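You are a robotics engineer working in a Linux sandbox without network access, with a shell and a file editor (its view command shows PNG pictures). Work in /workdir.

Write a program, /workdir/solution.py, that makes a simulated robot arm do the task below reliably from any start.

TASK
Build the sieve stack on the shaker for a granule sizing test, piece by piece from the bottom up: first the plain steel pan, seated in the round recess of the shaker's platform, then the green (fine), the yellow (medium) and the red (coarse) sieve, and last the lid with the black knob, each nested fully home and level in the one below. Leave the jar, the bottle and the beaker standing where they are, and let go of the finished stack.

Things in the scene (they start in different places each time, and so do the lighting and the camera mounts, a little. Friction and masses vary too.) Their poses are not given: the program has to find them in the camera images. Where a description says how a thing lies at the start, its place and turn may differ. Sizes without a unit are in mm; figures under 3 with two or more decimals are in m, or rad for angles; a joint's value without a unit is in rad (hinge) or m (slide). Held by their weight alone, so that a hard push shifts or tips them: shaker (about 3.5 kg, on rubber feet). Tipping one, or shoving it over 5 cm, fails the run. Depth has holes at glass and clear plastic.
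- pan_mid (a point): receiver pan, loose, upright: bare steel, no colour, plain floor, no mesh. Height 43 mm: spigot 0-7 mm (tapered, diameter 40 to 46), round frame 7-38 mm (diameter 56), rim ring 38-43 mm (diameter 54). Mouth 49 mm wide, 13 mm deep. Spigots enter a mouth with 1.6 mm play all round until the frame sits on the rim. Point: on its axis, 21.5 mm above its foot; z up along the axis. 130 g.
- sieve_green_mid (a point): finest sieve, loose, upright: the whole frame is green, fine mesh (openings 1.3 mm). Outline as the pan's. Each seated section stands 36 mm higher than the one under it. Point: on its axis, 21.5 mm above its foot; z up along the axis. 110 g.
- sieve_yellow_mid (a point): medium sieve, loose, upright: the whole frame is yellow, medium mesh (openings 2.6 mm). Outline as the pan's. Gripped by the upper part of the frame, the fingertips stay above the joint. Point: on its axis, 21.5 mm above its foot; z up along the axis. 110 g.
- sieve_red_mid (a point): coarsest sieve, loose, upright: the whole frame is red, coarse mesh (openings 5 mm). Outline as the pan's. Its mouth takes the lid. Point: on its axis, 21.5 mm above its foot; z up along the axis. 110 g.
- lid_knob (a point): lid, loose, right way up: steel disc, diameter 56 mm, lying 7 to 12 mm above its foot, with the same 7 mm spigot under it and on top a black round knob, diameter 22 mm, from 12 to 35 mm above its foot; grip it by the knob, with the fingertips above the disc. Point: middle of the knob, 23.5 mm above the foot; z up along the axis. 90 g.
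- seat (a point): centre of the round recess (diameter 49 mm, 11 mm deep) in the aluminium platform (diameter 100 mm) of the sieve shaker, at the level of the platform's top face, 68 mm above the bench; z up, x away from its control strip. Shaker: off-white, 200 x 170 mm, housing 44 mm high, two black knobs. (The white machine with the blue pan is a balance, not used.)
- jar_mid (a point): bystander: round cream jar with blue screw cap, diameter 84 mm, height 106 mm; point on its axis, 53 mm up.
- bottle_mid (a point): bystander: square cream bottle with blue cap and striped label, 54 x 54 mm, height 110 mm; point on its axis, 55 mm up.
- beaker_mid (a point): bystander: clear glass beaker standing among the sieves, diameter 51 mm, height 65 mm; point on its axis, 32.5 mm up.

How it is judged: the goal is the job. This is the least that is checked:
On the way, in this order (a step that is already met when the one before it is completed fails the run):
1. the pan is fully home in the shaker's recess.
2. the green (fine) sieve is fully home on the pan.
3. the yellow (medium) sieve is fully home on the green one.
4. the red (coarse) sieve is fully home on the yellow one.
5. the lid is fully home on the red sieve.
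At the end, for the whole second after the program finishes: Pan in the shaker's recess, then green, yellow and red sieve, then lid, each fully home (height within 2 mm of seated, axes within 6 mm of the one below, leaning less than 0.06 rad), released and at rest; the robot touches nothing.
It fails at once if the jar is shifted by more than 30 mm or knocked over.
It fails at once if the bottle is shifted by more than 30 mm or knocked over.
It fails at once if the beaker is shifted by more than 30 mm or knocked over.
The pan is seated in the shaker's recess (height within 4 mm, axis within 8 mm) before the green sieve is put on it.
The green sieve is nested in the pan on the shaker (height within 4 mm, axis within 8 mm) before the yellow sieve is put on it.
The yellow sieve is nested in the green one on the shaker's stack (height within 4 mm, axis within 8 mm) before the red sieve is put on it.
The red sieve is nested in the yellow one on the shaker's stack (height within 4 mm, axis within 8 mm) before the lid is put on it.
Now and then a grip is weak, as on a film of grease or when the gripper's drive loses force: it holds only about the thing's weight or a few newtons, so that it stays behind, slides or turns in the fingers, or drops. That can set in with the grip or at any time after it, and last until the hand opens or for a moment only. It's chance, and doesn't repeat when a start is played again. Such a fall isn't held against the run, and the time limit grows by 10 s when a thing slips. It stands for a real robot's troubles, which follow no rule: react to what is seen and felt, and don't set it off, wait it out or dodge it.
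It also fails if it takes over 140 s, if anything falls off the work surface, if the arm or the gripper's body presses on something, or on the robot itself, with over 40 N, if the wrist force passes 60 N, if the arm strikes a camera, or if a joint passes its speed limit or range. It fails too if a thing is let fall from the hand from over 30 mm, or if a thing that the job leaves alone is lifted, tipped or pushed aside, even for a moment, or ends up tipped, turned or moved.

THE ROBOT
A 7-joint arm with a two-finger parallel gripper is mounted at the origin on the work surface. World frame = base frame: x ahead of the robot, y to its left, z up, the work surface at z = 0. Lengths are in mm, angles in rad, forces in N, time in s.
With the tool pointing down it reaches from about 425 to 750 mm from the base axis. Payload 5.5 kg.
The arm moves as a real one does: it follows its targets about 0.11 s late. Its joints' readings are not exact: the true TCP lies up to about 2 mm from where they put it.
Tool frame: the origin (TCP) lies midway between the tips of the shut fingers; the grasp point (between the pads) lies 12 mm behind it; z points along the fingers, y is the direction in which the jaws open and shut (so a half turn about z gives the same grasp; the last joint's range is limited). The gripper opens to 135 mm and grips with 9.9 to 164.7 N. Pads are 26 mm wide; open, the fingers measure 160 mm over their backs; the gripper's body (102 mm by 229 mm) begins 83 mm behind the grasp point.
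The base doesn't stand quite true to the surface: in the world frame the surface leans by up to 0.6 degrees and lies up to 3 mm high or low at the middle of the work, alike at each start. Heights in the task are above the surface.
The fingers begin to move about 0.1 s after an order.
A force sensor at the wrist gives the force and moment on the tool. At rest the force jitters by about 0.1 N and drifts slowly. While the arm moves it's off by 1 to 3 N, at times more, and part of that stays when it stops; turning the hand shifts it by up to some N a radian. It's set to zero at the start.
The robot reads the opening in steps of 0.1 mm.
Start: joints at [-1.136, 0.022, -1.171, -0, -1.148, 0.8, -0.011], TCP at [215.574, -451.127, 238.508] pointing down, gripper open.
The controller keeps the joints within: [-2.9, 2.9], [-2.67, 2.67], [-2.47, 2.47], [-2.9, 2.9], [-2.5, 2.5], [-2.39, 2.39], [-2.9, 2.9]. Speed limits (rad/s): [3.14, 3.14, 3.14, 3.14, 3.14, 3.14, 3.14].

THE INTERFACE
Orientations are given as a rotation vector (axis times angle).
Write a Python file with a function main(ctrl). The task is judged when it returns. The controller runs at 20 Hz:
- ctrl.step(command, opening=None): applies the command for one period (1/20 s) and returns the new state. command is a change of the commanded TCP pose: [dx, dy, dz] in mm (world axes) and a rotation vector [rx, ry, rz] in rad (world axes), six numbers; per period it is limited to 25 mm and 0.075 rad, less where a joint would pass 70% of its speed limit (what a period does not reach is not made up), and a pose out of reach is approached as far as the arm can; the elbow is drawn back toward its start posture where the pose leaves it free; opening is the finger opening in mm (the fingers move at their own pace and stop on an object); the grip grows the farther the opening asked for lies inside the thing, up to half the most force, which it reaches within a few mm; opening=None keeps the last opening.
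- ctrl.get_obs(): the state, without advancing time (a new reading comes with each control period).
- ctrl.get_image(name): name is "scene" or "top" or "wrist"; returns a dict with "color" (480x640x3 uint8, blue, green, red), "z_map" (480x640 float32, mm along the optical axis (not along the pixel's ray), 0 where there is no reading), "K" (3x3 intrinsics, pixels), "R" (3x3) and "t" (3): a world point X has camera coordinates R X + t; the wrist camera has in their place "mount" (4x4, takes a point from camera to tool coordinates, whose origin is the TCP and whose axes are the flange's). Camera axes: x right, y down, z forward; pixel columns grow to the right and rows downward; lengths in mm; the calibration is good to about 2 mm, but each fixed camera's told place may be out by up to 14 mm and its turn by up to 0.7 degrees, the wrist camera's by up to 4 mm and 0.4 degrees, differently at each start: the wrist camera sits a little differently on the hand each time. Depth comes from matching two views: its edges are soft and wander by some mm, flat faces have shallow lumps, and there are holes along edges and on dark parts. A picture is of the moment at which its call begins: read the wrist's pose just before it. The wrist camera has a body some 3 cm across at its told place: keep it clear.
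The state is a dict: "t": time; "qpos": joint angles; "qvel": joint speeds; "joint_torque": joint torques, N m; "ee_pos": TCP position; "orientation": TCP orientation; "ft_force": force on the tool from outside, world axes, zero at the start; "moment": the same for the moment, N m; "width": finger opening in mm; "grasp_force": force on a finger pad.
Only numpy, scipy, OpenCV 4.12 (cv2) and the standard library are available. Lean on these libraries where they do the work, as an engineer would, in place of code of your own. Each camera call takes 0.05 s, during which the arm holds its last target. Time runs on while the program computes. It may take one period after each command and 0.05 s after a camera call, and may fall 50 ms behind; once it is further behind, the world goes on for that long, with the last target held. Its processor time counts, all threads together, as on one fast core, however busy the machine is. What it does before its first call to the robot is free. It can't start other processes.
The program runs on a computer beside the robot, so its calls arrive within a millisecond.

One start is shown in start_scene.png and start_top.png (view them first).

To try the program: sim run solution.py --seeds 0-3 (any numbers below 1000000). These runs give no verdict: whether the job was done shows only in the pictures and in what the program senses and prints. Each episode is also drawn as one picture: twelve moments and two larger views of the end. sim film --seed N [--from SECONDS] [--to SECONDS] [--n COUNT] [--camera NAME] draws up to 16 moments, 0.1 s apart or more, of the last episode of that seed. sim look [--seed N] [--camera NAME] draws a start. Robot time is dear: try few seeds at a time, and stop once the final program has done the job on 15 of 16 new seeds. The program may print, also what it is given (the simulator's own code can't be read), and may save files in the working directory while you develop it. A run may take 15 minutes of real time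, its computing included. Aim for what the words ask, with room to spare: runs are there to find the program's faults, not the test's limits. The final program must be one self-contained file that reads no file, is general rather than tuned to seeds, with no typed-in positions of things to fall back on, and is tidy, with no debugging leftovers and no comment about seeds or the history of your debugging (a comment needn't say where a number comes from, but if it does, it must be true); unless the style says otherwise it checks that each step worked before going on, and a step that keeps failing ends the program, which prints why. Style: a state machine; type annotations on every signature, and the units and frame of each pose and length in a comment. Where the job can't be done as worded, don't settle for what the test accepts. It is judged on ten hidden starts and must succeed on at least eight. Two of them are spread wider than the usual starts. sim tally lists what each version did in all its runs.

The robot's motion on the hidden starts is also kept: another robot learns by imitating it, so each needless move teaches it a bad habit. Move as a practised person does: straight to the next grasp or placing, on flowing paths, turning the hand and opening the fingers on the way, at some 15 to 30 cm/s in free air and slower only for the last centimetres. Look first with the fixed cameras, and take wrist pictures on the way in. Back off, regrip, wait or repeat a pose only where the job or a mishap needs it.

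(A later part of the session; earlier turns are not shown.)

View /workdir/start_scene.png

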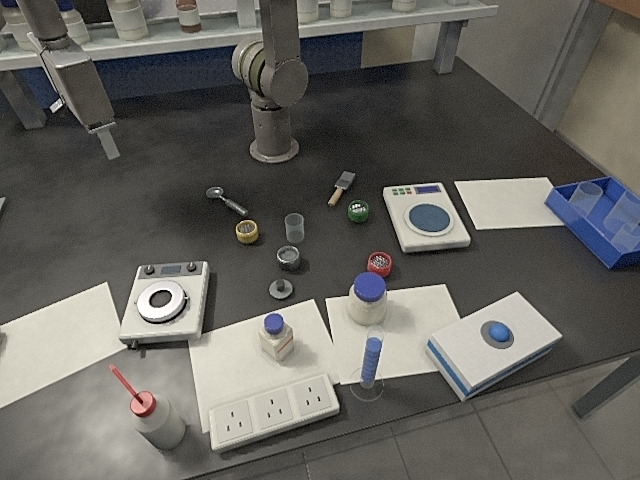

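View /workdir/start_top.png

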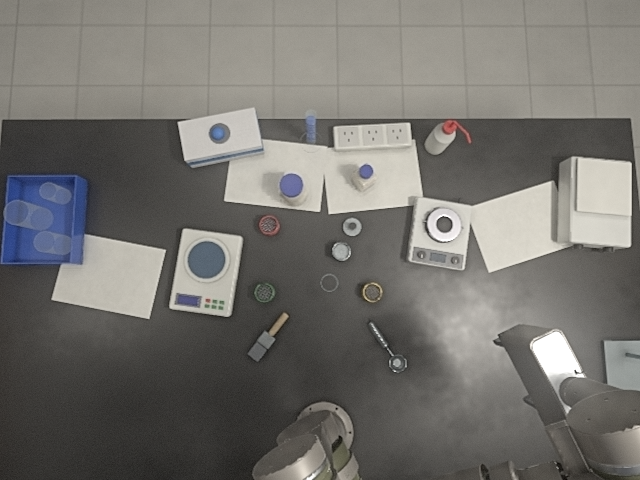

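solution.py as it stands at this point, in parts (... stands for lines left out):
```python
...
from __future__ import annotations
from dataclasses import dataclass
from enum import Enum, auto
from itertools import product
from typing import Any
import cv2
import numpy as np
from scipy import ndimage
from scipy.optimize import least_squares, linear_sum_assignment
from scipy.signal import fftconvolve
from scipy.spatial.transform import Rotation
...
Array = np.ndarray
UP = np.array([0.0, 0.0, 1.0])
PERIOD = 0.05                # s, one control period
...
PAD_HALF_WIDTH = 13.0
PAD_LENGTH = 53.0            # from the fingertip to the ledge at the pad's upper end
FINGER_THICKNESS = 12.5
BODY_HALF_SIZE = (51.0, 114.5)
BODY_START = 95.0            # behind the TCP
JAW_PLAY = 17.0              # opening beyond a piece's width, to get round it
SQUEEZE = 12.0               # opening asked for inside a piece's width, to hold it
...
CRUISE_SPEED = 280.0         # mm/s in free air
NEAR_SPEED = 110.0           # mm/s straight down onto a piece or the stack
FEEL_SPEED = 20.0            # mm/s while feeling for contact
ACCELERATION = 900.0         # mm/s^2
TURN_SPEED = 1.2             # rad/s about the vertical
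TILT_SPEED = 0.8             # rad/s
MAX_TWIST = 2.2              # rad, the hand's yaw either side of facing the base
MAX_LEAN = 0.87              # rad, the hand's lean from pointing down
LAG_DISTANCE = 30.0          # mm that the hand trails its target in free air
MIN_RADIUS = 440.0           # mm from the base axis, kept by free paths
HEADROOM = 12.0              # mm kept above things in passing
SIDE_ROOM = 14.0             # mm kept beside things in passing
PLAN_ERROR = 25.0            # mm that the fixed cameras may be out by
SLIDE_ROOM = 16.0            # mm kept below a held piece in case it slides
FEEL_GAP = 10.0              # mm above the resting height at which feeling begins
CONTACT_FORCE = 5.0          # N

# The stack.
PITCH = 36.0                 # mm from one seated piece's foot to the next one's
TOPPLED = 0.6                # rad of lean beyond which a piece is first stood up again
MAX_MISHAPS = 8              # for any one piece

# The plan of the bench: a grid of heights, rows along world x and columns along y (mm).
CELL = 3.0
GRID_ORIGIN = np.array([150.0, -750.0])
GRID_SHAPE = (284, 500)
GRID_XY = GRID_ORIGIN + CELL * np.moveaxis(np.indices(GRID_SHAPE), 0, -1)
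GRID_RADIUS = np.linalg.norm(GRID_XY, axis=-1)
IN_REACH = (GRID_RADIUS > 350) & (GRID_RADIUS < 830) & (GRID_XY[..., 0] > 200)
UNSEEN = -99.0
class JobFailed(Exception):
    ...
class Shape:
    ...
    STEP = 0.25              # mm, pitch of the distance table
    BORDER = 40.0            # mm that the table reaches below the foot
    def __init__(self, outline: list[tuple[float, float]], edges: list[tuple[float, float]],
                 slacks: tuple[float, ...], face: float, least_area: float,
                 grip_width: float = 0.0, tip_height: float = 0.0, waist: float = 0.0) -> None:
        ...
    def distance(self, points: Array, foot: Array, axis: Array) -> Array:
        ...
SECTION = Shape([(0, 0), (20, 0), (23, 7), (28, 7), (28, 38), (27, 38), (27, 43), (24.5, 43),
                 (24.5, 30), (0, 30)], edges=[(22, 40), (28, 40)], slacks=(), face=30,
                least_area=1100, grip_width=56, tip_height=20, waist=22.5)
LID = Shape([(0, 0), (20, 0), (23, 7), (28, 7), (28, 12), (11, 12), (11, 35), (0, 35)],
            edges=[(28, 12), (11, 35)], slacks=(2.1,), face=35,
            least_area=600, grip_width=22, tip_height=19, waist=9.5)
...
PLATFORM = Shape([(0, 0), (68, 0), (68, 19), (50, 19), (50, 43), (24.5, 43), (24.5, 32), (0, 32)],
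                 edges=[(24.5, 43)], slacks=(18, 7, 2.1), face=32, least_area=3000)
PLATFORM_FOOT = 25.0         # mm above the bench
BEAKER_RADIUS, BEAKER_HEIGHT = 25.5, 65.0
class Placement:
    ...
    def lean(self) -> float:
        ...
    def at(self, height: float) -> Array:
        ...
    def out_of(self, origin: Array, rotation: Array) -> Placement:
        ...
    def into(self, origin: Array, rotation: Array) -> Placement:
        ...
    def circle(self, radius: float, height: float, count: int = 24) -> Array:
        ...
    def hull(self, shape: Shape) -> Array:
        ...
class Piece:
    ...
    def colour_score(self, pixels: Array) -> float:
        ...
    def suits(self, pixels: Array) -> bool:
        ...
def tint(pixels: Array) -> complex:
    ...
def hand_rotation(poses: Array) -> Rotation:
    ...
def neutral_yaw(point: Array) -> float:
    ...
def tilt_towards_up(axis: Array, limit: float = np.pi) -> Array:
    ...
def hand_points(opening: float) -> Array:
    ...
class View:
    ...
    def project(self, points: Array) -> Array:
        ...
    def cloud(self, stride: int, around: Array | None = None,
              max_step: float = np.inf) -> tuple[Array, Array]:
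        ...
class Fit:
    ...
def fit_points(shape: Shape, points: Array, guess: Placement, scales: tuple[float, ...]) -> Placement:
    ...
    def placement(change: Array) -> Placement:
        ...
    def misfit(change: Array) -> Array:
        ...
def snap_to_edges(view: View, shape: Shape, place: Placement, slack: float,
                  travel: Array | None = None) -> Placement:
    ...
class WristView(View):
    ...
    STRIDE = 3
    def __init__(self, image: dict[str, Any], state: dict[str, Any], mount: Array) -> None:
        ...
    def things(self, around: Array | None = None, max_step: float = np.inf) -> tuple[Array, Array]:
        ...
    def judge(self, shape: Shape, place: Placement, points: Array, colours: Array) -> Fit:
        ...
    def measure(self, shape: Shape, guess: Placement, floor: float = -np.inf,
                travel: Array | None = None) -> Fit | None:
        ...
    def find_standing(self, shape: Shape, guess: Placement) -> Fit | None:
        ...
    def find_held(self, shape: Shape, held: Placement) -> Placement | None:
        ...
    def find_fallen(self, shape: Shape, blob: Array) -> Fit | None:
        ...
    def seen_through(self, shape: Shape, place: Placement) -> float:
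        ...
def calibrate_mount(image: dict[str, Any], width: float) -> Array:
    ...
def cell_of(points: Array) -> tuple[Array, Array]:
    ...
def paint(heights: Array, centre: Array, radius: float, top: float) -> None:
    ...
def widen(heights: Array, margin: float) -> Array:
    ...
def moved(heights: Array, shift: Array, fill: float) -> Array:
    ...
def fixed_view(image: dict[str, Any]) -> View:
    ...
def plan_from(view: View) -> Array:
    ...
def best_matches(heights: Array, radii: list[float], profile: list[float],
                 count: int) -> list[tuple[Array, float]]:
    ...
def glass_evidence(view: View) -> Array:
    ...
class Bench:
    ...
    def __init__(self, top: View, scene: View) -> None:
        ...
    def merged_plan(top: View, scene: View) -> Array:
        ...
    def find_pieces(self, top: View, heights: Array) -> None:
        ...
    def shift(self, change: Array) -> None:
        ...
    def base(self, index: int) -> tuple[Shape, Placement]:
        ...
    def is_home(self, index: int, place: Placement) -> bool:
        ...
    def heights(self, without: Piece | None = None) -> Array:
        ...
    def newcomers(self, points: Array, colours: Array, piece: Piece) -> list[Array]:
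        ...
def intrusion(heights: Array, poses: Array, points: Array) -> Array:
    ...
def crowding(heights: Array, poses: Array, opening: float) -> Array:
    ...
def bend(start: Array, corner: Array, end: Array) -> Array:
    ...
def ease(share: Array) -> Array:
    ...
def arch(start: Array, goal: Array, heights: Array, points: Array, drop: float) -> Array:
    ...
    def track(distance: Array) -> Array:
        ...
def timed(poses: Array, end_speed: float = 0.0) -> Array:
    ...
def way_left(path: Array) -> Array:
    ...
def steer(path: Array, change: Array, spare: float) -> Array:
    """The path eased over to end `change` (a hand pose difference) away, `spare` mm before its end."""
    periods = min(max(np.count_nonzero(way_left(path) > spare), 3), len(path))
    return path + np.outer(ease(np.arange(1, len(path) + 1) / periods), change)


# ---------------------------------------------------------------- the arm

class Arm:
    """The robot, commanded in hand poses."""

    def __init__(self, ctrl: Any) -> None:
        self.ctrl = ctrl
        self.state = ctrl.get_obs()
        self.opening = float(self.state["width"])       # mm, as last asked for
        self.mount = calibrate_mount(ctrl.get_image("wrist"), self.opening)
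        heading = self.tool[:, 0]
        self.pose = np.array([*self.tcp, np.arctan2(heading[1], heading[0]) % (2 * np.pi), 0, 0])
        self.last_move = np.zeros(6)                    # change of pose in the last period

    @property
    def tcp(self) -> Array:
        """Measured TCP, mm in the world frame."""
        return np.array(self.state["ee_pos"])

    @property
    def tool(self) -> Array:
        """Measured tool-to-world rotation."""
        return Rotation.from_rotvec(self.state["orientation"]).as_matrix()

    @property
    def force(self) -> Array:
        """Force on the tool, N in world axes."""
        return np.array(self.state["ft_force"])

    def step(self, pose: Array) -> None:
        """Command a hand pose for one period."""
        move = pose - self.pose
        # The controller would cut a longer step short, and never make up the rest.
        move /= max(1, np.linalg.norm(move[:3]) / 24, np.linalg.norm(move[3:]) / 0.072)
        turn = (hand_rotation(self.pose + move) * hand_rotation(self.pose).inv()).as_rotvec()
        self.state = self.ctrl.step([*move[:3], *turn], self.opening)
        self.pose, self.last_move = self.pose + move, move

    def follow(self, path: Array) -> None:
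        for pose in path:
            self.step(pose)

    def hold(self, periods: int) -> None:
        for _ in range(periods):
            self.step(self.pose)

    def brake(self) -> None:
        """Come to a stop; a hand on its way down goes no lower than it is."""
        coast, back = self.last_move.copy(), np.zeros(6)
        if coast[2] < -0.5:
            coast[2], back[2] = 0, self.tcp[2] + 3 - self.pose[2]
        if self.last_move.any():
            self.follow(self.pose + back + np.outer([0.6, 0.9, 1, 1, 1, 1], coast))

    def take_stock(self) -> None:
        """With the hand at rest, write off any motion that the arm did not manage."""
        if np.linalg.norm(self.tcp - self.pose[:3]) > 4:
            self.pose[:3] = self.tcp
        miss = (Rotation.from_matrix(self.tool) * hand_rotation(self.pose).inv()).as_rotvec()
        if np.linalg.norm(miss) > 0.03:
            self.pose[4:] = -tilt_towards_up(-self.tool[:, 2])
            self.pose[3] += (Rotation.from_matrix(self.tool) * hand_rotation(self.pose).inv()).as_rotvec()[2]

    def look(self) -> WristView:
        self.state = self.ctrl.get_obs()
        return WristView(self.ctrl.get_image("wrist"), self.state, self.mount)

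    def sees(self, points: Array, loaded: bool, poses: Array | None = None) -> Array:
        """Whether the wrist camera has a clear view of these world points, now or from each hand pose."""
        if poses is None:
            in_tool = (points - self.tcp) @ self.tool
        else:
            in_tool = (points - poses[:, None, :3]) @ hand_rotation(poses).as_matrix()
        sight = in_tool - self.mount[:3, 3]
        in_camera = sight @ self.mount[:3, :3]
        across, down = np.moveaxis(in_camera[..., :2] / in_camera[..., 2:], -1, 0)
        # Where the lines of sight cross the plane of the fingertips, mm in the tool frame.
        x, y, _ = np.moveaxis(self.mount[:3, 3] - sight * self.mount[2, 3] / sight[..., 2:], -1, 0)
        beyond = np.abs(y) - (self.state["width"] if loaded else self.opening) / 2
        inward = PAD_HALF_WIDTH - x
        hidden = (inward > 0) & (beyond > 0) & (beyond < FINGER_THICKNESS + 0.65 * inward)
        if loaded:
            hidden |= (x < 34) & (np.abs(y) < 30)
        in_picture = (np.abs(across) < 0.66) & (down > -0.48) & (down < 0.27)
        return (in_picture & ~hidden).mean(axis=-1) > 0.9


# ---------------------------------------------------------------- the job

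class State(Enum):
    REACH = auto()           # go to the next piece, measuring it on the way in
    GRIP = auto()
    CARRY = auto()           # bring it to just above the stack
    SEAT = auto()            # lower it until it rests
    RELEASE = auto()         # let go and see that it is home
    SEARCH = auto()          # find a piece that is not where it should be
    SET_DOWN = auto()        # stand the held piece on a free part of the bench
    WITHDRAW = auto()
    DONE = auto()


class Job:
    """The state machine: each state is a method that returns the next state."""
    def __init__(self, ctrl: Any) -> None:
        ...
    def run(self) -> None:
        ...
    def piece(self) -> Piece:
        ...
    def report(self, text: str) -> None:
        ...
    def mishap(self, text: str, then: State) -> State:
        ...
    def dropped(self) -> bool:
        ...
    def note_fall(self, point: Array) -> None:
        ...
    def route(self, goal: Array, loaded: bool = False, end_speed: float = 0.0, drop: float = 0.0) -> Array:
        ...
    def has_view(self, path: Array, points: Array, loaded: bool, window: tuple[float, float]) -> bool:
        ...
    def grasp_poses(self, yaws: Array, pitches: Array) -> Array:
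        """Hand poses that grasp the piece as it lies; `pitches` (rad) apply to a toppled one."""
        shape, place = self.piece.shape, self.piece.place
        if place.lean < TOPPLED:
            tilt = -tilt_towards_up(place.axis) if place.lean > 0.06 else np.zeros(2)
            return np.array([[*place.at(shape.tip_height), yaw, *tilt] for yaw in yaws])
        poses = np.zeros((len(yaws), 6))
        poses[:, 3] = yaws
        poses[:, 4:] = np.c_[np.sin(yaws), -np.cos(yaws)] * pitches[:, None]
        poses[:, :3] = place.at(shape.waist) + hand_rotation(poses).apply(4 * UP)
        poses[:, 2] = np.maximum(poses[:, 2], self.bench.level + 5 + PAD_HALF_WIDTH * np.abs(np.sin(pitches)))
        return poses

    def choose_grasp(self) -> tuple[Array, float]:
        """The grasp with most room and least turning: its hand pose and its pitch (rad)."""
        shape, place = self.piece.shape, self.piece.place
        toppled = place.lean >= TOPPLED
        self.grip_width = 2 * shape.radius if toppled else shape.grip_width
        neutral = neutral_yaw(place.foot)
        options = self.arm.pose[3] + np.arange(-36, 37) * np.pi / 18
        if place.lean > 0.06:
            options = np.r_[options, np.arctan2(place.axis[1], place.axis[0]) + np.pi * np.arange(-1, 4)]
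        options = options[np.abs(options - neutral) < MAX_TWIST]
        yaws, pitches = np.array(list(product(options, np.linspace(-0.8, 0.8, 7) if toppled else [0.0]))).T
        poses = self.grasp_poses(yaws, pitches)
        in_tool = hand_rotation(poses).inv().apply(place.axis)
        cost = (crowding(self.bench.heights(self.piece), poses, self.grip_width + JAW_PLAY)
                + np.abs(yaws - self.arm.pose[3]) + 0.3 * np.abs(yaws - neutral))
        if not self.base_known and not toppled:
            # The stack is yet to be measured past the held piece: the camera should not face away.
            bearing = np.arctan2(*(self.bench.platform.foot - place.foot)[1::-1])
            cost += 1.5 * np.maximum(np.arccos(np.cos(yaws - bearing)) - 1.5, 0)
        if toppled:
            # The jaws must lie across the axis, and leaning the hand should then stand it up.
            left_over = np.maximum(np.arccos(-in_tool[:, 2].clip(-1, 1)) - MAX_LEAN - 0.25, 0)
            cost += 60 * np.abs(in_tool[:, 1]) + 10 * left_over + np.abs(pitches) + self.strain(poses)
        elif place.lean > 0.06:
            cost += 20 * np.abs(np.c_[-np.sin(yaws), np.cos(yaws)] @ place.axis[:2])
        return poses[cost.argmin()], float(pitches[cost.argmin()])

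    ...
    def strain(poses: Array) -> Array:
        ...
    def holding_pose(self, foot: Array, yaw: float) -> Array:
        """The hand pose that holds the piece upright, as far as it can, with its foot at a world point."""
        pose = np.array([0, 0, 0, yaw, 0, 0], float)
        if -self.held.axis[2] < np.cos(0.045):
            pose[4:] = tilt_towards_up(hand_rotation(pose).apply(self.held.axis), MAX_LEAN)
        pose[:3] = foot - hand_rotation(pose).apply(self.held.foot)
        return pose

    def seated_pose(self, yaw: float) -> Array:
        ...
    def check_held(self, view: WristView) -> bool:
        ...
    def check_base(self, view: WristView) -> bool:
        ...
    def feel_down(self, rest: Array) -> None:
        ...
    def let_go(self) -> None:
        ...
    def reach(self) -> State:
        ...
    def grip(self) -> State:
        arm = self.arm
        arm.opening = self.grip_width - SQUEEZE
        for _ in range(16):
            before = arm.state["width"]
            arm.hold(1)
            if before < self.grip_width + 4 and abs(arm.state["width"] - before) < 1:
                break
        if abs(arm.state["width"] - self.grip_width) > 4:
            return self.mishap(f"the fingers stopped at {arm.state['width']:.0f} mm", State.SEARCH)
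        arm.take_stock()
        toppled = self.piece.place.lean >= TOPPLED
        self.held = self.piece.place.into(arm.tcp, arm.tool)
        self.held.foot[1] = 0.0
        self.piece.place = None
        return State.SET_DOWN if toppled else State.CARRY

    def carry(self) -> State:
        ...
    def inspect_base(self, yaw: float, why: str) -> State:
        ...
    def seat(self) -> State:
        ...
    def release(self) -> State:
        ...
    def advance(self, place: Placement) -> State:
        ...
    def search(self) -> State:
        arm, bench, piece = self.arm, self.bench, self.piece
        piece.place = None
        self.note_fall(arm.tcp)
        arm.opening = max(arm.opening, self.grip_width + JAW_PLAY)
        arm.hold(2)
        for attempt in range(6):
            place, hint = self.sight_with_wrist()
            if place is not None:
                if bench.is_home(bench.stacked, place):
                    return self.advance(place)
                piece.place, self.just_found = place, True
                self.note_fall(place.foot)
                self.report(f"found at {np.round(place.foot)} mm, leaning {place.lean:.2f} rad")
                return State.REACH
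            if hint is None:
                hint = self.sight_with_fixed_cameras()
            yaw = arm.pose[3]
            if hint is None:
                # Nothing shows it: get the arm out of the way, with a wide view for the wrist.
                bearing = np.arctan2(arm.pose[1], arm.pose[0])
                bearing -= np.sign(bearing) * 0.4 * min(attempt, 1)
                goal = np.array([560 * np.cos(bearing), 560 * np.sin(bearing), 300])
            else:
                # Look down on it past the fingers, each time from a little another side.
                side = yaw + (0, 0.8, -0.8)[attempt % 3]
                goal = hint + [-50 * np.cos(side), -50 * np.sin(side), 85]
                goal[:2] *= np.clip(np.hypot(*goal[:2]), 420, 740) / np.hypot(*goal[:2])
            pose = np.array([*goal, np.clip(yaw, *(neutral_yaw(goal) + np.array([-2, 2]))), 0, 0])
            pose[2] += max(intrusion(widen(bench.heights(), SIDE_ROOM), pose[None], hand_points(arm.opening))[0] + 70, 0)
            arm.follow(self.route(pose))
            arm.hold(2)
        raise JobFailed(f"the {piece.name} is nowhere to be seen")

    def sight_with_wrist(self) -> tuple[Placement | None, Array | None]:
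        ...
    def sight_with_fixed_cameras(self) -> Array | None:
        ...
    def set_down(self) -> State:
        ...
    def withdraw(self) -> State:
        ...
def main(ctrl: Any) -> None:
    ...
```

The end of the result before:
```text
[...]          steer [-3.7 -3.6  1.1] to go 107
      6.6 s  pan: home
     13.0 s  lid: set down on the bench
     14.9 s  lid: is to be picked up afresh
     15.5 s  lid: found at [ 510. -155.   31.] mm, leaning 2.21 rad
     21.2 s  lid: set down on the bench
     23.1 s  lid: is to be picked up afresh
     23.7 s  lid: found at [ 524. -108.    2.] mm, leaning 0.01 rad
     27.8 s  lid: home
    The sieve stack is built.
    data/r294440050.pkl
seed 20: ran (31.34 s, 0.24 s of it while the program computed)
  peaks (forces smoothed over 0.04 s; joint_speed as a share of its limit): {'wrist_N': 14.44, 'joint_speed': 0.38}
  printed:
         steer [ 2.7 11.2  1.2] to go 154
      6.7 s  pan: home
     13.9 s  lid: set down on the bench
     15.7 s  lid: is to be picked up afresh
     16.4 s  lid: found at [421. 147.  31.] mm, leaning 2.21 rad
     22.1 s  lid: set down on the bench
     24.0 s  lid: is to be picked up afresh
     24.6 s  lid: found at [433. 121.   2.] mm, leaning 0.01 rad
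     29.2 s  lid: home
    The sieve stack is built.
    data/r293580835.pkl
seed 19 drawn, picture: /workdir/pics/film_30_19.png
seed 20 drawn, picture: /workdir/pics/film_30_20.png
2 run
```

```bash
cd /workdir; cat > p11.py <<'E'
exec(open('P.py').read())
R('''        piece.place = None
        self.note_fall(arm.tcp)''','''        expected, piece.place = piece.place, None
        self.note_fall(arm.tcp)''')
R('''            if place is not None:
                if bench.is_home''','''            if place is not None:
                if not self.aligned and expected and np.linalg.norm(place.foot - expected.foot) < 1.5 * PLAN_ERROR:
                    bench.shift(place.foot - expected.foot)
                self.aligned = True
                if bench.is_home''')
R('''            if hint is None:
                hint = self.sight_with_fixed_cameras()
''','''            if hint is None or attempt % 2:
                from_afar = self.sight_with_fixed_cameras()
                hint = hint if from_afar is None else from_afar
''')
W()
E
python3 p11.py; awk 'length>112{print FILENAME": "FNR": "length}' solution.py; sed -n '/^class Job/,$p' solution.py
```

```text
solution.py: 1181: 115
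solution.py: 1205: 121
class JobFailed(Exception):
    """A step cannot be done; the message says why."""


# ---------------------------------------------------------------- the things

class Shape:
    """A body of revolution. Outlines are (radius, height above the foot) in mm."""

    STEP = 0.25              # mm, pitch of the distance table
    BORDER = 40.0            # mm that the table reaches below the foot

    def __init__(self, outline: list[tuple[float, float]], edges: list[tuple[float, float]],
                 slacks: tuple[float, ...], face: float, least_area: float,
                 grip_width: float = 0.0, tip_height: float = 0.0, waist: float = 0.0) -> None:
        self.outline = np.array(outline, float)
        self.edges = edges               # circles that show sharply from above
        self.slacks = slacks             # how far to seek them in a wrist picture, coarse to fine
        self.face = face                 # height of the flat face seen on the axis
        self.least_area = least_area     # mm^2 of it that must be seen to trust a fit
        self.grip_width = grip_width     # diameter where it is gripped when upright
        self.tip_height = tip_height     # height of the fingertips in that grip
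        self.waist = waist               # height of the middle of its widest part
        self.radius, self.height = self.outline.max(axis=0)
        solid = np.zeros((480, 400), np.uint8)
        corners = (self.outline + [0, self.BORDER]) / self.STEP
        cv2.fillPoly(solid, [np.rint(corners).astype(np.int32)], 1)
        self.table = self.STEP * (ndimage.distance_transform_edt(1 - solid)
                                  - ndimage.distance_transform_edt(solid))

    def distance(self, points: Array, foot: Array, axis: Array) -> Array:
        """Signed distance (mm) of points from the surface; all given in one frame."""
        offset = points - foot
        height = offset @ axis
        radius = np.sqrt(np.maximum(np.einsum("ij,ij->i", offset, offset) - height ** 2, 0))
        index = np.array([height + self.BORDER, radius]) / self.STEP
        return ndimage.map_coordinates(self.table, index, order=1, mode="nearest")


SECTION = Shape([(0, 0), (20, 0), (23, 7), (28, 7), (28, 38), (27, 38), (27, 43), (24.5, 43),
                 (24.5, 30), (0, 30)], edges=[(22, 40), (28, 40)], slacks=(), face=30,
                least_area=1100, grip_width=56, tip_height=20, waist=22.5)
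LID = Shape([(0, 0), (20, 0), (23, 7), (28, 7), (28, 12), (11, 12), (11, 35), (0, 35)],
            edges=[(28, 12), (11, 35)], slacks=(2.1,), face=35,
            least_area=600, grip_width=22, tip_height=19, waist=9.5)
# The platform's "foot" is put 43 mm below its top, so that its recess lies as a section's mouth.
PLATFORM = Shape([(0, 0), (68, 0), (68, 19), (50, 19), (50, 43), (24.5, 43), (24.5, 32), (0, 32)],
                 edges=[(24.5, 43)], slacks=(18, 7, 2.1), face=32, least_area=3000)
PLATFORM_FOOT = 25.0         # mm above the bench
BEAKER_RADIUS, BEAKER_HEIGHT = 25.5, 65.0


@dataclass
class Placement:
    """Where a body of revolution is: its foot's centre (mm) and unit axis, in a stated frame."""

    foot: Array
    axis: Array

    @property
    def lean(self) -> float:
        """Angle (rad) between the axis and the frame's z axis."""
        return float(np.arccos(np.clip(self.axis[2], -1, 1)))

    def at(self, height: float) -> Array:
        """The point on the axis `height` mm above the foot."""
        return self.foot + height * self.axis

    def out_of(self, origin: Array, rotation: Array) -> Placement:
        """Taken out of the frame that has this origin (mm) and rotation in the world."""
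        return Placement(rotation @ self.foot + origin, rotation @ self.axis)

    def into(self, origin: Array, rotation: Array) -> Placement:
        """Taken into the frame that has this origin (mm) and rotation in the world."""
        return Placement((self.foot - origin) @ rotation, self.axis @ rotation)

    def circle(self, radius: float, height: float, count: int = 24) -> Array:
        """Points (mm) round the axis, `height` above the foot."""
        across = np.linalg.svd(self.axis[None])[2][1:]
        angle = np.linspace(0, 2 * np.pi, count, endpoint=False)
        return self.at(height) + radius * np.c_[np.cos(angle), np.sin(angle)] @ across

    def hull(self, shape: Shape) -> Array:
        """Points (mm) on all the shape's corners."""
        return np.vstack([self.circle(radius, height, 16) for radius, height in shape.outline])


@dataclass
class Piece:
    """One piece of the stack."""

    name: str
    shape: Shape
    hue: float | None                    # degrees; None for bare steel
    place: Placement | None = None       # world frame; None while held or lost

    def colour_score(self, pixels: Array) -> float:
        """How strongly these BGR pixels lean to the piece's hue; 0 for bare steel."""
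        return 0.0 if self.hue is None else (tint(pixels) * np.exp(-1j * np.radians(self.hue))).real

    def suits(self, pixels: Array) -> bool:
        """Whether these BGR pixels could be the piece's."""
        strength = abs(tint(pixels))
        if self.hue is None:
            return strength < 0.22
        return self.colour_score(pixels) > max(0.12, 0.85 * strength)


def tint(pixels: Array) -> complex:
    """Mean saturation (modulus) and hue (argument) of the most colourful third of some BGR pixels."""
    hue, saturation, value = cv2.cvtColor(pixels.reshape(-1, 1, 3).astype(np.float32) / 255,
                                          cv2.COLOR_BGR2HSV).reshape(-1, 3).T
    colourful = np.argsort(-saturation * value)[:len(hue) // 3 + 1]
    return complex(np.mean((saturation * np.exp(1j * np.radians(hue)))[colourful]))


# ---------------------------------------------------------------- the hand

def hand_rotation(poses: Array) -> Rotation:
    """Tool-to-world rotation of one hand pose or of a row of them."""
    zero = np.zeros_like(poses[..., 3])
    down = Rotation.from_euler("xz", np.stack([zero + np.pi, poses[..., 3]], axis=-1))
    return Rotation.from_rotvec(np.stack([poses[..., 4], poses[..., 5], zero], axis=-1)) * down


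def neutral_yaw(point: Array) -> float:
    """The yaw (rad) at which the last joint is centred, with the TCP at this world point."""
    return float(np.pi + np.arctan2(point[1], point[0]))


def tilt_towards_up(axis: Array, limit: float = np.pi) -> Array:
    """Horizontal rotation vector (rad), at most `limit` long, that stands a world axis upright."""
    hinge = np.cross(axis, UP)[:2]
    sine = np.linalg.norm(hinge)
    return hinge / max(sine, 1e-9) * min(np.arctan2(sine, axis[2]), limit)


def hand_points(opening: float) -> Array:
    """Points (mm, tool frame) on the fingers, the gripper's body, the wrist camera and the arm's wrist."""
    half_x, half_y = BODY_HALF_SIZE
    jaw = opening / 2 + np.linspace(0, FINGER_THICKNESS, 3)
    flange_axis = Placement(np.zeros(3), UP)
    along_body = np.linspace(-half_y, half_y, 17)
    return np.array([
        *product(np.linspace(-PAD_HALF_WIDTH, PAD_HALF_WIDTH, 4), np.r_[jaw, -jaw], (0, -30, -60)),
        *product(np.linspace(-half_x, half_x, 8), along_body, (-BODY_START,)),
        *product((-half_x, half_x), along_body[::2], (-140, -190, -250)),
        *product((70, 90, 110), (-22, 0, 18), (-174, -214)),
        *(point for radius, height in ((70, -300), (120, -350), (180, -400), (180, -470), (180, -540))
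          for point in flange_axis.circle(radius, height))])


# ---------------------------------------------------------------- pictures

@dataclass
class View:
    """One picture, with the camera's centre (mm) and camera-to-world rotation."""

    colour: Array
    depth: Array
    intrinsics: Array
    centre: Array
    rotation: Array

    def project(self, points: Array) -> Array:
        """Pixel (column, row) of world points."""
        image = (points - self.centre) @ self.rotation @ self.intrinsics.T
        return (image[..., :2] / np.maximum(image[..., 2:], 1e-6)).astype(np.float32)

    def cloud(self, stride: int, around: Array | None = None,
              max_step: float = np.inf) -> tuple[Array, Array]:
        """World points (mm) and BGR colours of the picture, or of its part that shows `around`.

        Pixels on a depth edge of more than `max_step` mm are left out.
        """
        usable = self.depth > 0
        if np.isfinite(max_step):
            usable &= cv2.morphologyEx(cv2.medianBlur(self.depth, 3), cv2.MORPH_GRADIENT,
                                       np.ones((3, 3))) < max_step
        size = np.array(self.depth.shape[::-1])
        low, high = np.zeros(2, int), size
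        if around is not None:
            pixels = self.project(around)
            low, high = (np.clip(end, 0, size).astype(int) for end in (pixels.min(0), pixels.max(0)))
        row, column = np.nonzero(usable[low[1]:high[1]:stride, low[0]:high[0]:stride])
        row, column = row * stride + low[1], column * stride + low[0]
        depth = self.depth[row, column]
        rays = self.rotation @ np.linalg.inv(self.intrinsics)
        return np.c_[column * depth, row * depth, depth] @ rays.T + self.centre, self.colour[row, column]


@dataclass
class Fit:
    """A shape laid into a picture."""

    place: Placement                     # world frame
    area: float                          # mm^2 of the picture that lies on its surface
    support: float                       # share of the points near it that do
    pixels: Array                        # BGR colours on its surface


def fit_points(shape: Shape, points: Array, guess: Placement, scales: tuple[float, ...]) -> Placement:
    """Move the shape onto the world points, minding misfits of up to about `scales` mm in turn."""
    middle = guess.at(shape.face)
    across = np.linalg.svd(guess.axis[None])[2][1:]

    def placement(change: Array) -> Placement:
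        axis = guess.axis + change[3:] @ across / shape.radius
        axis /= np.linalg.norm(axis)
        return Placement(middle + change[:3] - shape.face * axis, axis)

    def misfit(change: Array) -> Array:
        place = placement(change - 10)
        return shape.distance(points, place.foot, place.axis)

    # The unknowns are offset from zero, which gives the solver's relative steps a size.
    change = np.full(5, 10.0)
    for scale in scales:
        change = least_squares(misfit, change, loss="cauchy", f_scale=scale, diff_step=0.02,
                               max_nfev=8, xtol=2e-3, ftol=1e-3).x
    return placement(change - 10)


def snap_to_edges(view: View, shape: Shape, place: Placement, slack: float,
                  travel: Array | None = None) -> Placement:
    """Shift a placement up to `slack` mm across its axis onto the colour edges, sharper than depth's.

    A camera moving in the world direction `travel` smears the edges it comes to first; those are left out.
    """
    outward = place.circle(1, 0, 48) - place.foot
    if travel is not None:
        outward = outward[outward @ travel > -0.25 * np.linalg.norm(travel)]
    inner, outer = (view.project(np.vstack([place.at(height) + (radius + side * slack / 4) * outward
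                                            for radius, height in shape.edges])) for side in (-1, 1))
    steps = np.linspace(-slack, slack, 15)
    shifts = np.array(list(product(steps, steps))) @ np.linalg.svd(place.axis[None])[2][1:]
    top = place.at(shape.height)
    slide = (view.project(top + shifts) - view.project(top))[:, None]
    inside, outside = (cv2.remap(view.colour, ring + slide, None, cv2.INTER_LINEAR,
                                 borderMode=cv2.BORDER_REPLICATE).astype(np.float32)
                       for ring in (inner, outer))
    contrast = np.tanh(np.linalg.norm(outside - inside, axis=2) / 60).mean(axis=1)
    return Placement(place.foot + shifts[contrast.argmax()], place.axis)


class WristView(View):
    """A wrist picture, with the hand as it was at that moment."""

    STRIDE = 3

    def __init__(self, image: dict[str, Any], state: dict[str, Any], mount: Array) -> None:
        self.tcp = np.array(state["ee_pos"])                                # mm, world frame
        self.tool = Rotation.from_rotvec(state["orientation"]).as_matrix()  # tool to world
        self.width = float(state["width"])
        super().__init__(image["color"], image["z_map"], image["K"],
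                         self.tool @ mount[:3, 3] + self.tcp, self.tool @ mount[:3, :3])

    def things(self, around: Array | None = None, max_step: float = np.inf) -> tuple[Array, Array]:
        """As `cloud`, less the hand's own points."""
        points, colours = self.cloud(self.STRIDE, around, max_step)
        x, y, z = ((points - self.tcp) @ self.tool).T
        beyond = np.abs(y) - self.width / 2
        finger = (beyond > -1.5) & (beyond < FINGER_THICKNESS + 4) & (np.abs(x) < 18) & (z < 4)
        keep = ~finger & (z > -60)
        return points[keep], colours[keep]

    def judge(self, shape: Shape, place: Placement, points: Array, colours: Array) -> Fit:
        """How well the world points bear out the placement."""
        distance = shape.distance(points, place.foot, place.axis)
        on = np.abs(distance) < 1.6
        depth = (points[on] - self.centre) @ self.rotation[:, 2]
        area = np.sum((depth * self.STRIDE / self.intrinsics[0, 0]) ** 2)
        return Fit(place, float(area), on.sum() / max((distance < 6).sum(), 1), colours[on])

    def measure(self, shape: Shape, guess: Placement, floor: float = -np.inf,
                travel: Array | None = None) -> Fit | None:
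        """Fit a shape that lies within some mm of `guess`, to points above world height `floor`."""
        points, colours = self.things(np.vstack([guess.circle(shape.radius + 8, height, 12)
                                                 for height in (0, shape.height + 5)]))
        near = (shape.distance(points, guess.foot, guess.axis) < 9) & (points[:, 2] > floor)
        points, colours = points[near], colours[near]
        if len(points) < 60:
            return None
        place = fit_points(shape, points[::len(points) // 500 + 1], guess, (2.0, 0.7))
        fit = self.judge(shape, place, points, colours)
        if fit.area < shape.least_area or fit.support < 0.6:
            return None
        for slack in shape.slacks if place.lean < TOPPLED else ():
            fit.place = snap_to_edges(self, shape, fit.place, slack, travel)
        return fit

    def find_standing(self, shape: Shape, guess: Placement) -> Fit | None:
        """Fit a shape that stands upright up to 30 mm to the side of `guess`."""
        points, _ = self.things(guess.circle(shape.radius + 40, shape.height, 12))
        height = points[:, 2] - guess.foot[2]
        tops = points[(height > shape.face - 7) & (height < shape.height + 7), :2]
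        foot = guess.foot.copy()
        for window in (12, 6, 4, 4, 4):
            near = np.linalg.norm(tops - foot[:2], axis=1) < min(shape.radius, 50) + window
< truncated lines 302-934 >
... 3:
                rest[:2] += load[:2] / sideways * min(0.05 * sideways, 0.5)
            pose = arm.pose.copy()
            pose[:2] += np.clip(0.12 * (rest[:2] - arm.tcp[:2]), -0.5, 0.5)
            if np.linalg.norm(rest[:2] - arm.tcp[:2]) < 3:
                pose[2] -= PERIOD * FEEL_SPEED * (1.0 if pose[2] > rest[2] else 0.6)
            arm.step(pose)
        pose = arm.pose.copy()
        pose[2] = arm.tcp[2]
        arm.step(pose)

    def let_go(self) -> None:
        arm = self.arm
        arm.opening = self.grip_width + JAW_PLAY
        for _ in range(20):
            arm.hold(1)
            if arm.state["width"] > arm.opening - JAW_PLAY / 3:
                arm.take_stock()
                return
        raise JobFailed("the fingers do not open")

    # ------------------------------------------------------------ states

    def reach(self) -> State:
        arm, piece = self.arm, self.piece
        goal, pitch = self.choose_grasp()
        opening = self.grip_width + JAW_PLAY
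        arm.opening = max(arm.opening, opening) if self.aligned else opening
        measured, self.just_found = self.just_found, False
        # Distances from the grasp, mm: to just over the piece, and between which it is to be measured.
        above = piece.place.hull(piece.shape)[:, 2].max() - goal[2] + 6
        window = (above + 25, 150) if self.aligned else (above + 50, 190)
        rim = piece.place.circle(piece.shape.radius, piece.shape.height)
        for drop in above + (0 if self.aligned else 35) + np.arange(0, 80, 20):
            path = self.route(goal, drop=drop)
            if measured or self.has_view(path, rim, False, window):
                break
        start = arm.tcp
        while len(path):
            to_go = way_left(path)[0]
            if np.linalg.norm(arm.tcp - start) > 50 or to_go < above + 40:
                arm.opening = opening
            last_chance = to_go < window[0]
            if not measured and (last_chance or to_go < window[1] and arm.sees(rim, False)):
                fit = arm.look().find_standing(piece.shape, piece.place)
                if fit is not None and fit.place.lean < 0.06 and piece.suits(fit.pixels):
                    if not self.aligned:
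                        self.bench.shift(fit.place.foot - piece.place.foot)
                    piece.place, self.aligned, measured = fit.place, True, True
                    grasp = self.grasp_poses(goal[3:4], np.array([pitch]))[0]
                    path = steer(path, grasp - path[-1], above + 15)
                elif last_chance:
                    return self.mishap("is not where it was", State.SEARCH)
            arm.step(path[0])
            path = path[1:]
            if arm.force[2] > 25:
                arm.follow(arm.pose + np.outer(np.arange(1, 4), [0, 0, 10, 0, 0, 0]))
                return self.mishap("the hand met something on the way", State.SEARCH)
        return State.GRIP

    def grip(self) -> State:
        arm = self.arm
        arm.opening = self.grip_width - SQUEEZE
        for _ in range(16):
            before = arm.state["width"]
            arm.hold(1)
            if before < self.grip_width + 4 and abs(arm.state["width"] - before) < 1:
                break
        if abs(arm.state["width"] - self.grip_width) > 4:
            return self.mishap(f"the fingers stopped at {arm.state['width']:.0f} mm", State.SEARCH)
        arm.take_stock()
        toppled = self.piece.place.lean >= TOPPLED
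        self.held = self.piece.place.into(arm.tcp, arm.tool)
        self.held.foot[1] = 0.0
        self.piece.place = None
        return State.SET_DOWN if toppled else State.CARRY

    def carry(self) -> State:
        arm = self.arm
        shape, base = self.bench.base(self.bench.stacked)
        mouth = base.circle(27, shape.height)
        hover = np.array([0, 0, FEEL_GAP, 0, 0, 0])
        window = (50, 190)               # mm from the path's end between which the mouth may be measured
        # Keep the yaw, unless the camera must be turned to the stack to see it past the held piece.
        twist = neutral_yaw(base.foot) + np.array([-1.8, 1.8])
        bearing = np.arctan2(*(base.foot - arm.tcp)[1::-1])
        to_face = (bearing - arm.pose[3] + np.pi) % (2 * np.pi) - np.pi
        for turn, drop in ((0, 0), (0, 45), (0.5, 0), (0.5, 45), (1.1, 45), (1.8, 45), (np.pi, 70)):
            yaw = np.clip(arm.pose[3] + np.clip(to_face, -turn, turn), *twist)
            path = self.route(self.seated_pose(yaw) + hover, True, FEEL_SPEED, drop)
            if self.base_known or self.has_view(path, mouth, True, window):
                break
        else:
            return self.inspect_base(np.clip(arm.pose[3], *twist), "hides the stack's top all the way")
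        checked = False
        while len(path):
            if self.dropped():
                return self.mishap("has slipped out of the fingers", State.SEARCH)
            to_go = way_left(path)[0]
            if not self.base_known and window[0] < to_go < window[1] and arm.sees(mouth, True):
                if self.check_base(arm.look()):
                    path = steer(path, self.seated_pose(yaw) + hover - path[-1], 20)
            elif not checked and to_go < 34:
                checked = True
                if not self.check_held(arm.look()):
                    return self.mishap("is not held fit for stacking", State.SET_DOWN)
                if not self.base_known:
                    return self.inspect_base(yaw, "the stack's top was not seen in passing")
                change = self.seated_pose(yaw) + hover - path[-1]
                if np.linalg.norm(change[:2]) > 4 or np.abs(change[4:]).max() > 0.08:
                    return self.mishap("has swung in the fingers", State.CARRY)
                path = steer(path, change, 5)
            arm.step(path[0])
            path = path[1:]
        return State.SEAT

    def inspect_base(self, yaw: float, why: str) -> State:
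        """Step back to where the held piece does not hide the stack's top, and measure that."""
        self.mishap(why, State.CARRY)
        pose = self.seated_pose(yaw)
        pose[:3] += [-75 * np.cos(yaw), -75 * np.sin(yaw), 60]
        self.arm.follow(self.route(pose, True))
        if self.check_base(self.arm.look()):
            return State.CARRY
        if self.bench.stacked == 0:
            fit = self.arm.look().find_standing(PLATFORM, self.bench.platform)
            if fit is not None:
                self.bench.platform = fit.place
            return State.CARRY
        self.base_lost = True
        return State.SET_DOWN

    def seat(self) -> State:
        arm = self.arm
        rest = self.seated_pose(arm.pose[3])
        self.feel_down(rest)
        if self.dropped() or abs(arm.tcp[2] - rest[2]) < 1.8:
            return State.RELEASE
        # It came to rest at another height: it has slid in the fingers, or it is not in the mouth.
        fit_to_stack = self.check_held(arm.look())
        height = self.held.out_of(arm.tcp, arm.tool).foot[2]
        if fit_to_stack and height < self.bench.base(self.bench.stacked)[1].foot[2] + PITCH + 2.5:
            return State.RELEASE
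        self.base_known = False
        if not fit_to_stack:
            return self.mishap("has turned in the fingers", State.SET_DOWN)
        return self.inspect_base(arm.pose[3], "did not go home")

    def release(self) -> State:
        self.let_go()
        bench, shape = self.bench, self.piece.shape
        expected = Placement(bench.base(bench.stacked)[1].foot + PITCH * UP, UP)
        for _ in range(2):
            fit = self.arm.look().measure(shape, expected)
            if fit is not None and bench.is_home(bench.stacked, fit.place):
                return self.advance(fit.place)
            self.arm.hold(3)
        return self.mishap("is not home after letting go", State.SEARCH)

    def advance(self, place: Placement) -> State:
        """Book the piece as home at this world placement, and go on to the next."""
        height = self.piece.shape.height
        self.piece.place = Placement(place.at(height) - height * UP, UP)
        self.report("home")
        self.base_known = True
        self.bench.stacked += 1
        return State.REACH if self.bench.stacked < len(self.bench.pieces) else State.WITHDRAW

    def search(self) -> State:
        arm, bench, piece = self.arm, self.bench, self.piece
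        expected, piece.place = piece.place, None
        self.note_fall(arm.tcp)
        arm.opening = max(arm.opening, self.grip_width + JAW_PLAY)
        arm.hold(2)
        for attempt in range(6):
            place, hint = self.sight_with_wrist()
            if place is not None:
                if not self.aligned and expected and np.linalg.norm(place.foot - expected.foot) < 1.5 * PLAN_ERROR:
                    bench.shift(place.foot - expected.foot)
                self.aligned = True
                if bench.is_home(bench.stacked, place):
                    return self.advance(place)
                piece.place, self.just_found = place, True
                self.note_fall(place.foot)
                self.report(f"found at {np.round(place.foot)} mm, leaning {place.lean:.2f} rad")
                return State.REACH
            if hint is None or attempt % 2:
                from_afar = self.sight_with_fixed_cameras()
                hint = hint if from_afar is None else from_afar
            yaw = arm.pose[3]
            if hint is None:
                # Nothing shows it: get the arm out of the way, with a wide view for the wrist.
                bearing = np.arctan2(arm.pose[1], arm.pose[0])
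                bearing -= np.sign(bearing) * 0.4 * min(attempt, 1)
                goal = np.array([560 * np.cos(bearing), 560 * np.sin(bearing), 300])
            else:
                # Look down on it past the fingers, each time from a little another side.
                side = yaw + (0, 0.8, -0.8)[attempt % 3]
                goal = hint + [-50 * np.cos(side), -50 * np.sin(side), 85]
                goal[:2] *= np.clip(np.hypot(*goal[:2]), 420, 740) / np.hypot(*goal[:2])
            pose = np.array([*goal, np.clip(yaw, *(neutral_yaw(goal) + np.array([-2, 2]))), 0, 0])
            pose[2] += max(intrusion(widen(bench.heights(), SIDE_ROOM), pose[None], hand_points(arm.opening))[0] + 70, 0)
            arm.follow(self.route(pose))
            arm.hold(2)
        raise JobFailed(f"the {piece.name} is nowhere to be seen")

    def sight_with_wrist(self) -> tuple[Placement | None, Array | None]:
        """The lost piece's world placement once it lies still, or else a world point worth a closer look."""
        arm, piece = self.arm, self.piece
        last, hint = None, None
        for _ in range(8):
            view = arm.look()
            blobs = self.bench.newcomers(*view.things(max_step=8), piece)
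            if not blobs:
                return None, None
            hint = np.median(blobs[0], axis=0)
            fit = None
            if last is not None:
                fit = view.measure(piece.shape, last, last.hull(piece.shape)[:, 2].min() + 4)
            for blob in blobs:
                fit = fit or view.find_fallen(piece.shape, blob)
            if fit is None or fit.area < 1.4 * piece.shape.least_area:
                break
            if last is not None and np.linalg.norm(fit.place.foot - last.foot) < 2:
                return fit.place, hint
            last = fit.place
            arm.hold(2)
        return None, hint

    def sight_with_fixed_cameras(self) -> Array | None:
        """A world point where the lost piece seems to lie."""
        arm = self.arm
        for name, camera in self.bench.cameras.items():
            image = self.ctrl.get_image(name)
            camera.colour, camera.depth = image["color"], image["z_map"]
            points, colours = camera.cloud(1, max_step=25)
            x, y, z = ((points - arm.tcp) @ arm.tool).T
            keep = (np.abs(x) > 120) | (np.abs(y) > 135) | (z > 15)
            keep &= IN_REACH[cell_of(points)]
            blobs = self.bench.newcomers(points[keep], colours[keep], self.piece)
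            if blobs:
                return np.median(blobs[0], axis=0)
        return None

    def set_down(self) -> State:
        arm, bench, shape = self.arm, self.bench, self.piece.shape
        if self.dropped():
            return State.SEARCH
        heights = bench.heights()
        free = ndimage.distance_transform_edt(heights < bench.level + 9) * CELL
        free[(GRID_RADIUS < 450) | (GRID_RADIUS > 690) | (GRID_XY[..., 0] < 300)] = 0
        merit = np.minimum(free, 85) - 0.08 * np.linalg.norm(GRID_XY - arm.tcp[:2], axis=-1)
        poses = []
        for _ in range(12):
            spot = GRID_XY[np.unravel_index(merit.argmax(), GRID_SHAPE)]
            merit[np.linalg.norm(GRID_XY - spot, axis=-1) < 45] = -np.inf
            for yaw in neutral_yaw(spot) + np.linspace(-2, 2, 11):
                poses.append(self.holding_pose(np.array([*spot, 0.0]), yaw))
        poses = np.array(poses)
        opening = self.grip_width + JAW_PLAY
        lowest = np.vstack([self.held.hull(shape), hand_points(opening)])
        poses[:, 2] += intrusion(np.full(GRID_SHAPE, bench.level), poses, lowest)
        cost = (crowding(heights, poses + [0, 0, 12, 0, 0, 0], opening) + self.strain(poses)
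                + 0.5 * np.abs(poses[:, 3] - arm.pose[3])
                + np.maximum(70 - free[cell_of(poses)], 0) / 5
                + np.linalg.norm(poses[:, :2] - arm.tcp[:2], axis=1) / 300)
        rest = poses[cost.argmin()]
        for pose in self.route(rest + [0, 0, 2 * FEEL_GAP, 0, 0, 0], True, FEEL_SPEED):
            if self.dropped():
                return self.mishap("has slipped out of the fingers", State.SEARCH)
            arm.step(pose)
        self.feel_down(rest)
        self.let_go()
        self.report("set down on the bench")
        self.piece.place = self.held.out_of(arm.tcp, arm.tool)
        middle = self.piece.place.at(shape.waist)
        yaw = arm.pose[3]
        arm.follow(self.route(np.array([*(middle + [-30 * np.cos(yaw), -30 * np.sin(yaw), 85]), yaw, 0, 0])))
        if self.base_lost:
            self.base_lost = False
            bench.stacked -= 1
        return self.mishap("is to be picked up afresh", State.SEARCH)

    def withdraw(self) -> State:
        arm = self.arm
        arm.follow(timed(arm.pose + np.outer(np.linspace(0, 60, 31), [0, 0, 1, 0, 0, 0])))
        arm.hold(2)
        lid = self.bench.pieces[-1]
        fit = arm.look().measure(lid.shape, lid.place)
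        if fit is not None and self.bench.is_home(self.bench.stacked - 1, fit.place):
            return State.DONE
        self.bench.stacked -= 1
        return self.mishap("is not home after withdrawing", State.SEARCH)


def main(ctrl: Any) -> None:
    try:
        Job(ctrl).run()
        print("The sieve stack is built.")
    except JobFailed as failure:
        print(f"Stopped: {failure}.")
```

```bash
cd /workdir; cat > p12.py <<'E'
exec(open('P.py').read())
R('''                if not self.aligned and expected and np.linalg.norm(place.foot - expected.foot) < 1.5 * PLAN_ERROR:
                    bench.shift(place.foot - expected.foot)
''','''                if not self.aligned and np.linalg.norm(place.foot - expected.foot) < 1.5 * PLAN_ERROR:
                    bench.shift(place.foot - expected.foot)
''')
R('''            pose[2] += max(intrusion(widen(bench.heights(), SIDE_ROOM), pose[None], hand_points(arm.opening))[0] + 70, 0)
''','''            dip, = intrusion(widen(bench.heights(), SIDE_ROOM), pose[None], hand_points(arm.opening))
            pose[2] += max(dip + 70, 0)
''')
R("np.cos(0.045)","np.cos(UPRIGHT)")
R("TOPPLED = 0.6 ","UPRIGHT = 0.06               # rad of lean up to which a piece is handled as upright\nTOPPLED = 0.6 ")
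s=s.replace("lean > 0.06","lean > UPRIGHT").replace("lean < 0.06 ","lean < UPRIGHT ")
R("each time from a little another side","each time from a slightly different side")
R("smears the edges it comes to first; those are left out.","smears the edges that face back; those are left out.")
# a docstring for each state
for name,doc in dict(reach="Open the fingers and go to the piece, correcting the aim from a picture on the way in.",
  grip="Close the fingers and see that they stop at the piece's width.",
  carry="Bring the piece to just above the stack, measuring it in the hand before it goes down.",
  seat="Lower the piece until it rests, and see that it does so at the seated height.",
  release="Let go, and see that the piece stands home and level.",
  search="Find a piece that is not where it should be, with the wrist camera and the fixed ones.",
  set_down="Stand the held piece on a free part of the bench, as upright as the hand can lean it.",
  withdraw="Lift the hand clear of the finished stack and look at it once more.").items():
    R(f"    def {name}(self) -> State:\n",f'    def {name}(self) -> State:\n        """{doc}"""\n')
B("    REACH = auto()","    WITHDRAW","""    REACH = auto()
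    GRIP = auto()
    CARRY = auto()
    SEAT = auto()
    RELEASE = auto()
    SEARCH = auto()
    SET_DOWN = auto()
""")
R("class State(Enum):\n",'class State(Enum):\n    """Each piece goes from REACH to RELEASE; SEARCH and SET_DOWN recover from mishaps."""\n\n')
R("        hover = np.array([0, 0, FEEL_GAP, 0, 0, 0])\n","        hover = np.array([0, 0, FEEL_GAP, 0, 0, 0])     # hand pose difference\n")
R("        start = arm.tcp\n","        start = arm.tcp                  # the fingers close in only once clear of here\n")
W()
E
python3 p12.py; rm data/r*; sim run solution.py --seeds 100-107
```

```text
seed 100: ran (33.08 s, 0.13 s of it while the program computed)
  peaks (forces smoothed over 0.04 s; joint_speed as a share of its limit): {'wrist_N': 17.88, 'joint_speed': 0.39}
  printed:
      6.8 s  pan: home
     12.5 s  green sieve: home
     19.2 s  yellow sieve: home
     24.9 s  red sieve: home
     31.0 s  lid: home
    The sieve stack is built.
seed 101: ran (33.42 s, 0.22 s of it while the program computed)
  peaks (forces smoothed over 0.04 s; joint_speed as a share of its limit): {'wrist_N': 20.33, 'joint_speed': 0.21}
  printed:
      8.0 s  pan: home
     10.7 s  green sieve: has slipped out of the fingers
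     11.3 s  green sieve: found at [499.  -7.   2.] mm, leaning 0.01 rad
     15.2 s  green sieve: home
     21.1 s  yellow sieve: home
     26.2 s  red sieve: home
     31.3 s  lid: home
    The sieve stack is built.
seed 102: ran (32.34 s, 0.09 s of it while the program computed)
  peaks (forces smoothed over 0.04 s; joint_speed as a share of its limit): {'wrist_N': 15.71, 'joint_speed': 0.25}
  printed:
      6.7 s  pan: home
     12.0 s  green sieve: home
     17.9 s  yellow sieve: home
     24.6 s  red sieve: home
     30.2 s  lid: home
    The sieve stack is built.
seed 103: ran (32.17 s, 0.17 s of it while the program computed)
  peaks (forces smoothed over 0.04 s; joint_speed as a share of its limit): {'wrist_N': 15.15, 'joint_speed': 0.34}
  printed:
      7.6 s  pan: home
     12.6 s  green sieve: home
     17.4 s  yellow sieve: home
     23.8 s  red sieve: home
     30.1 s  lid: home
    The sieve stack is built.
seed 104: ran (31.96 s, 0.06 s of it while the program computed)
  peaks (forces smoothed over 0.04 s; joint_speed as a share of its limit): {'wrist_N': 21.17, 'joint_speed': 0.32}
  printed:
      6.7 s  pan: home
     12.0 s  green sieve: home
     16.8 s  yellow sieve: home
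     22.7 s  red sieve: home
     29.9 s  lid: home
    The sieve stack is built.
seed 105: ran (34.07 s, 0.12 s of it while the program computed)
  peaks (forces smoothed over 0.04 s; joint_speed as a share of its limit): {'wrist_N': 16.6, 'joint_speed': 0.39}
  printed:
      7.0 s  pan: home
     12.1 s  green sieve: home
     17.3 s  yellow sieve: home
     24.2 s  red sieve: home
     32.0 s  lid: home
    The sieve stack is built.
seed 106: ran (36.21 s, 0.16 s of it while the program computed)
  peaks (forces smoothed over 0.04 s; joint_speed as a share of its limit): {'wrist_N': 16.97, 'joint_speed': 0.3}
  printed:
      7.1 s  pan: home
     14.6 s  green sieve: home
     21.5 s  yellow sieve: home
     27.3 s  red sieve: home
     34.1 s  lid: home
    The sieve stack is built.
seed 107: ran (35.62 s, 0.22 s of it while the program computed)
  peaks (forces smoothed over 0.04 s; joint_speed as a share of its limit): {'wrist_N': 13.98, 'joint_speed': 0.3}
  printed:
      6.8 s  pan: home
     13.7 s  green sieve: home
     16.6 s  yellow sieve: has slipped out of the fingers
     17.3 s  yellow sieve: found at [424. 127.   2.] mm, leaning 0.01 rad
     21.3 s  yellow sieve: home
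     27.6 s  red sieve: home
     33.5 s  lid: home
    The sieve stack is built.
seed 100 drawn, picture: /workdir/pics/film_38_100.png
seed 101 drawn, picture: /workdir/pics/film_38_101.png
seed 102 drawn, picture: /workdir/pics/film_38_102.png
seed 103 drawn, picture: /workdir/pics/film_38_103.png
seed 104 drawn, picture: /workdir/pics/film_38_104.png
seed 105 drawn, picture: /workdir/pics/film_38_105.png
seed 106 drawn, picture: /workdir/pics/film_38_106.png
seed 107 drawn, picture: /workdir/pics/film_38_107.png
8 run
```

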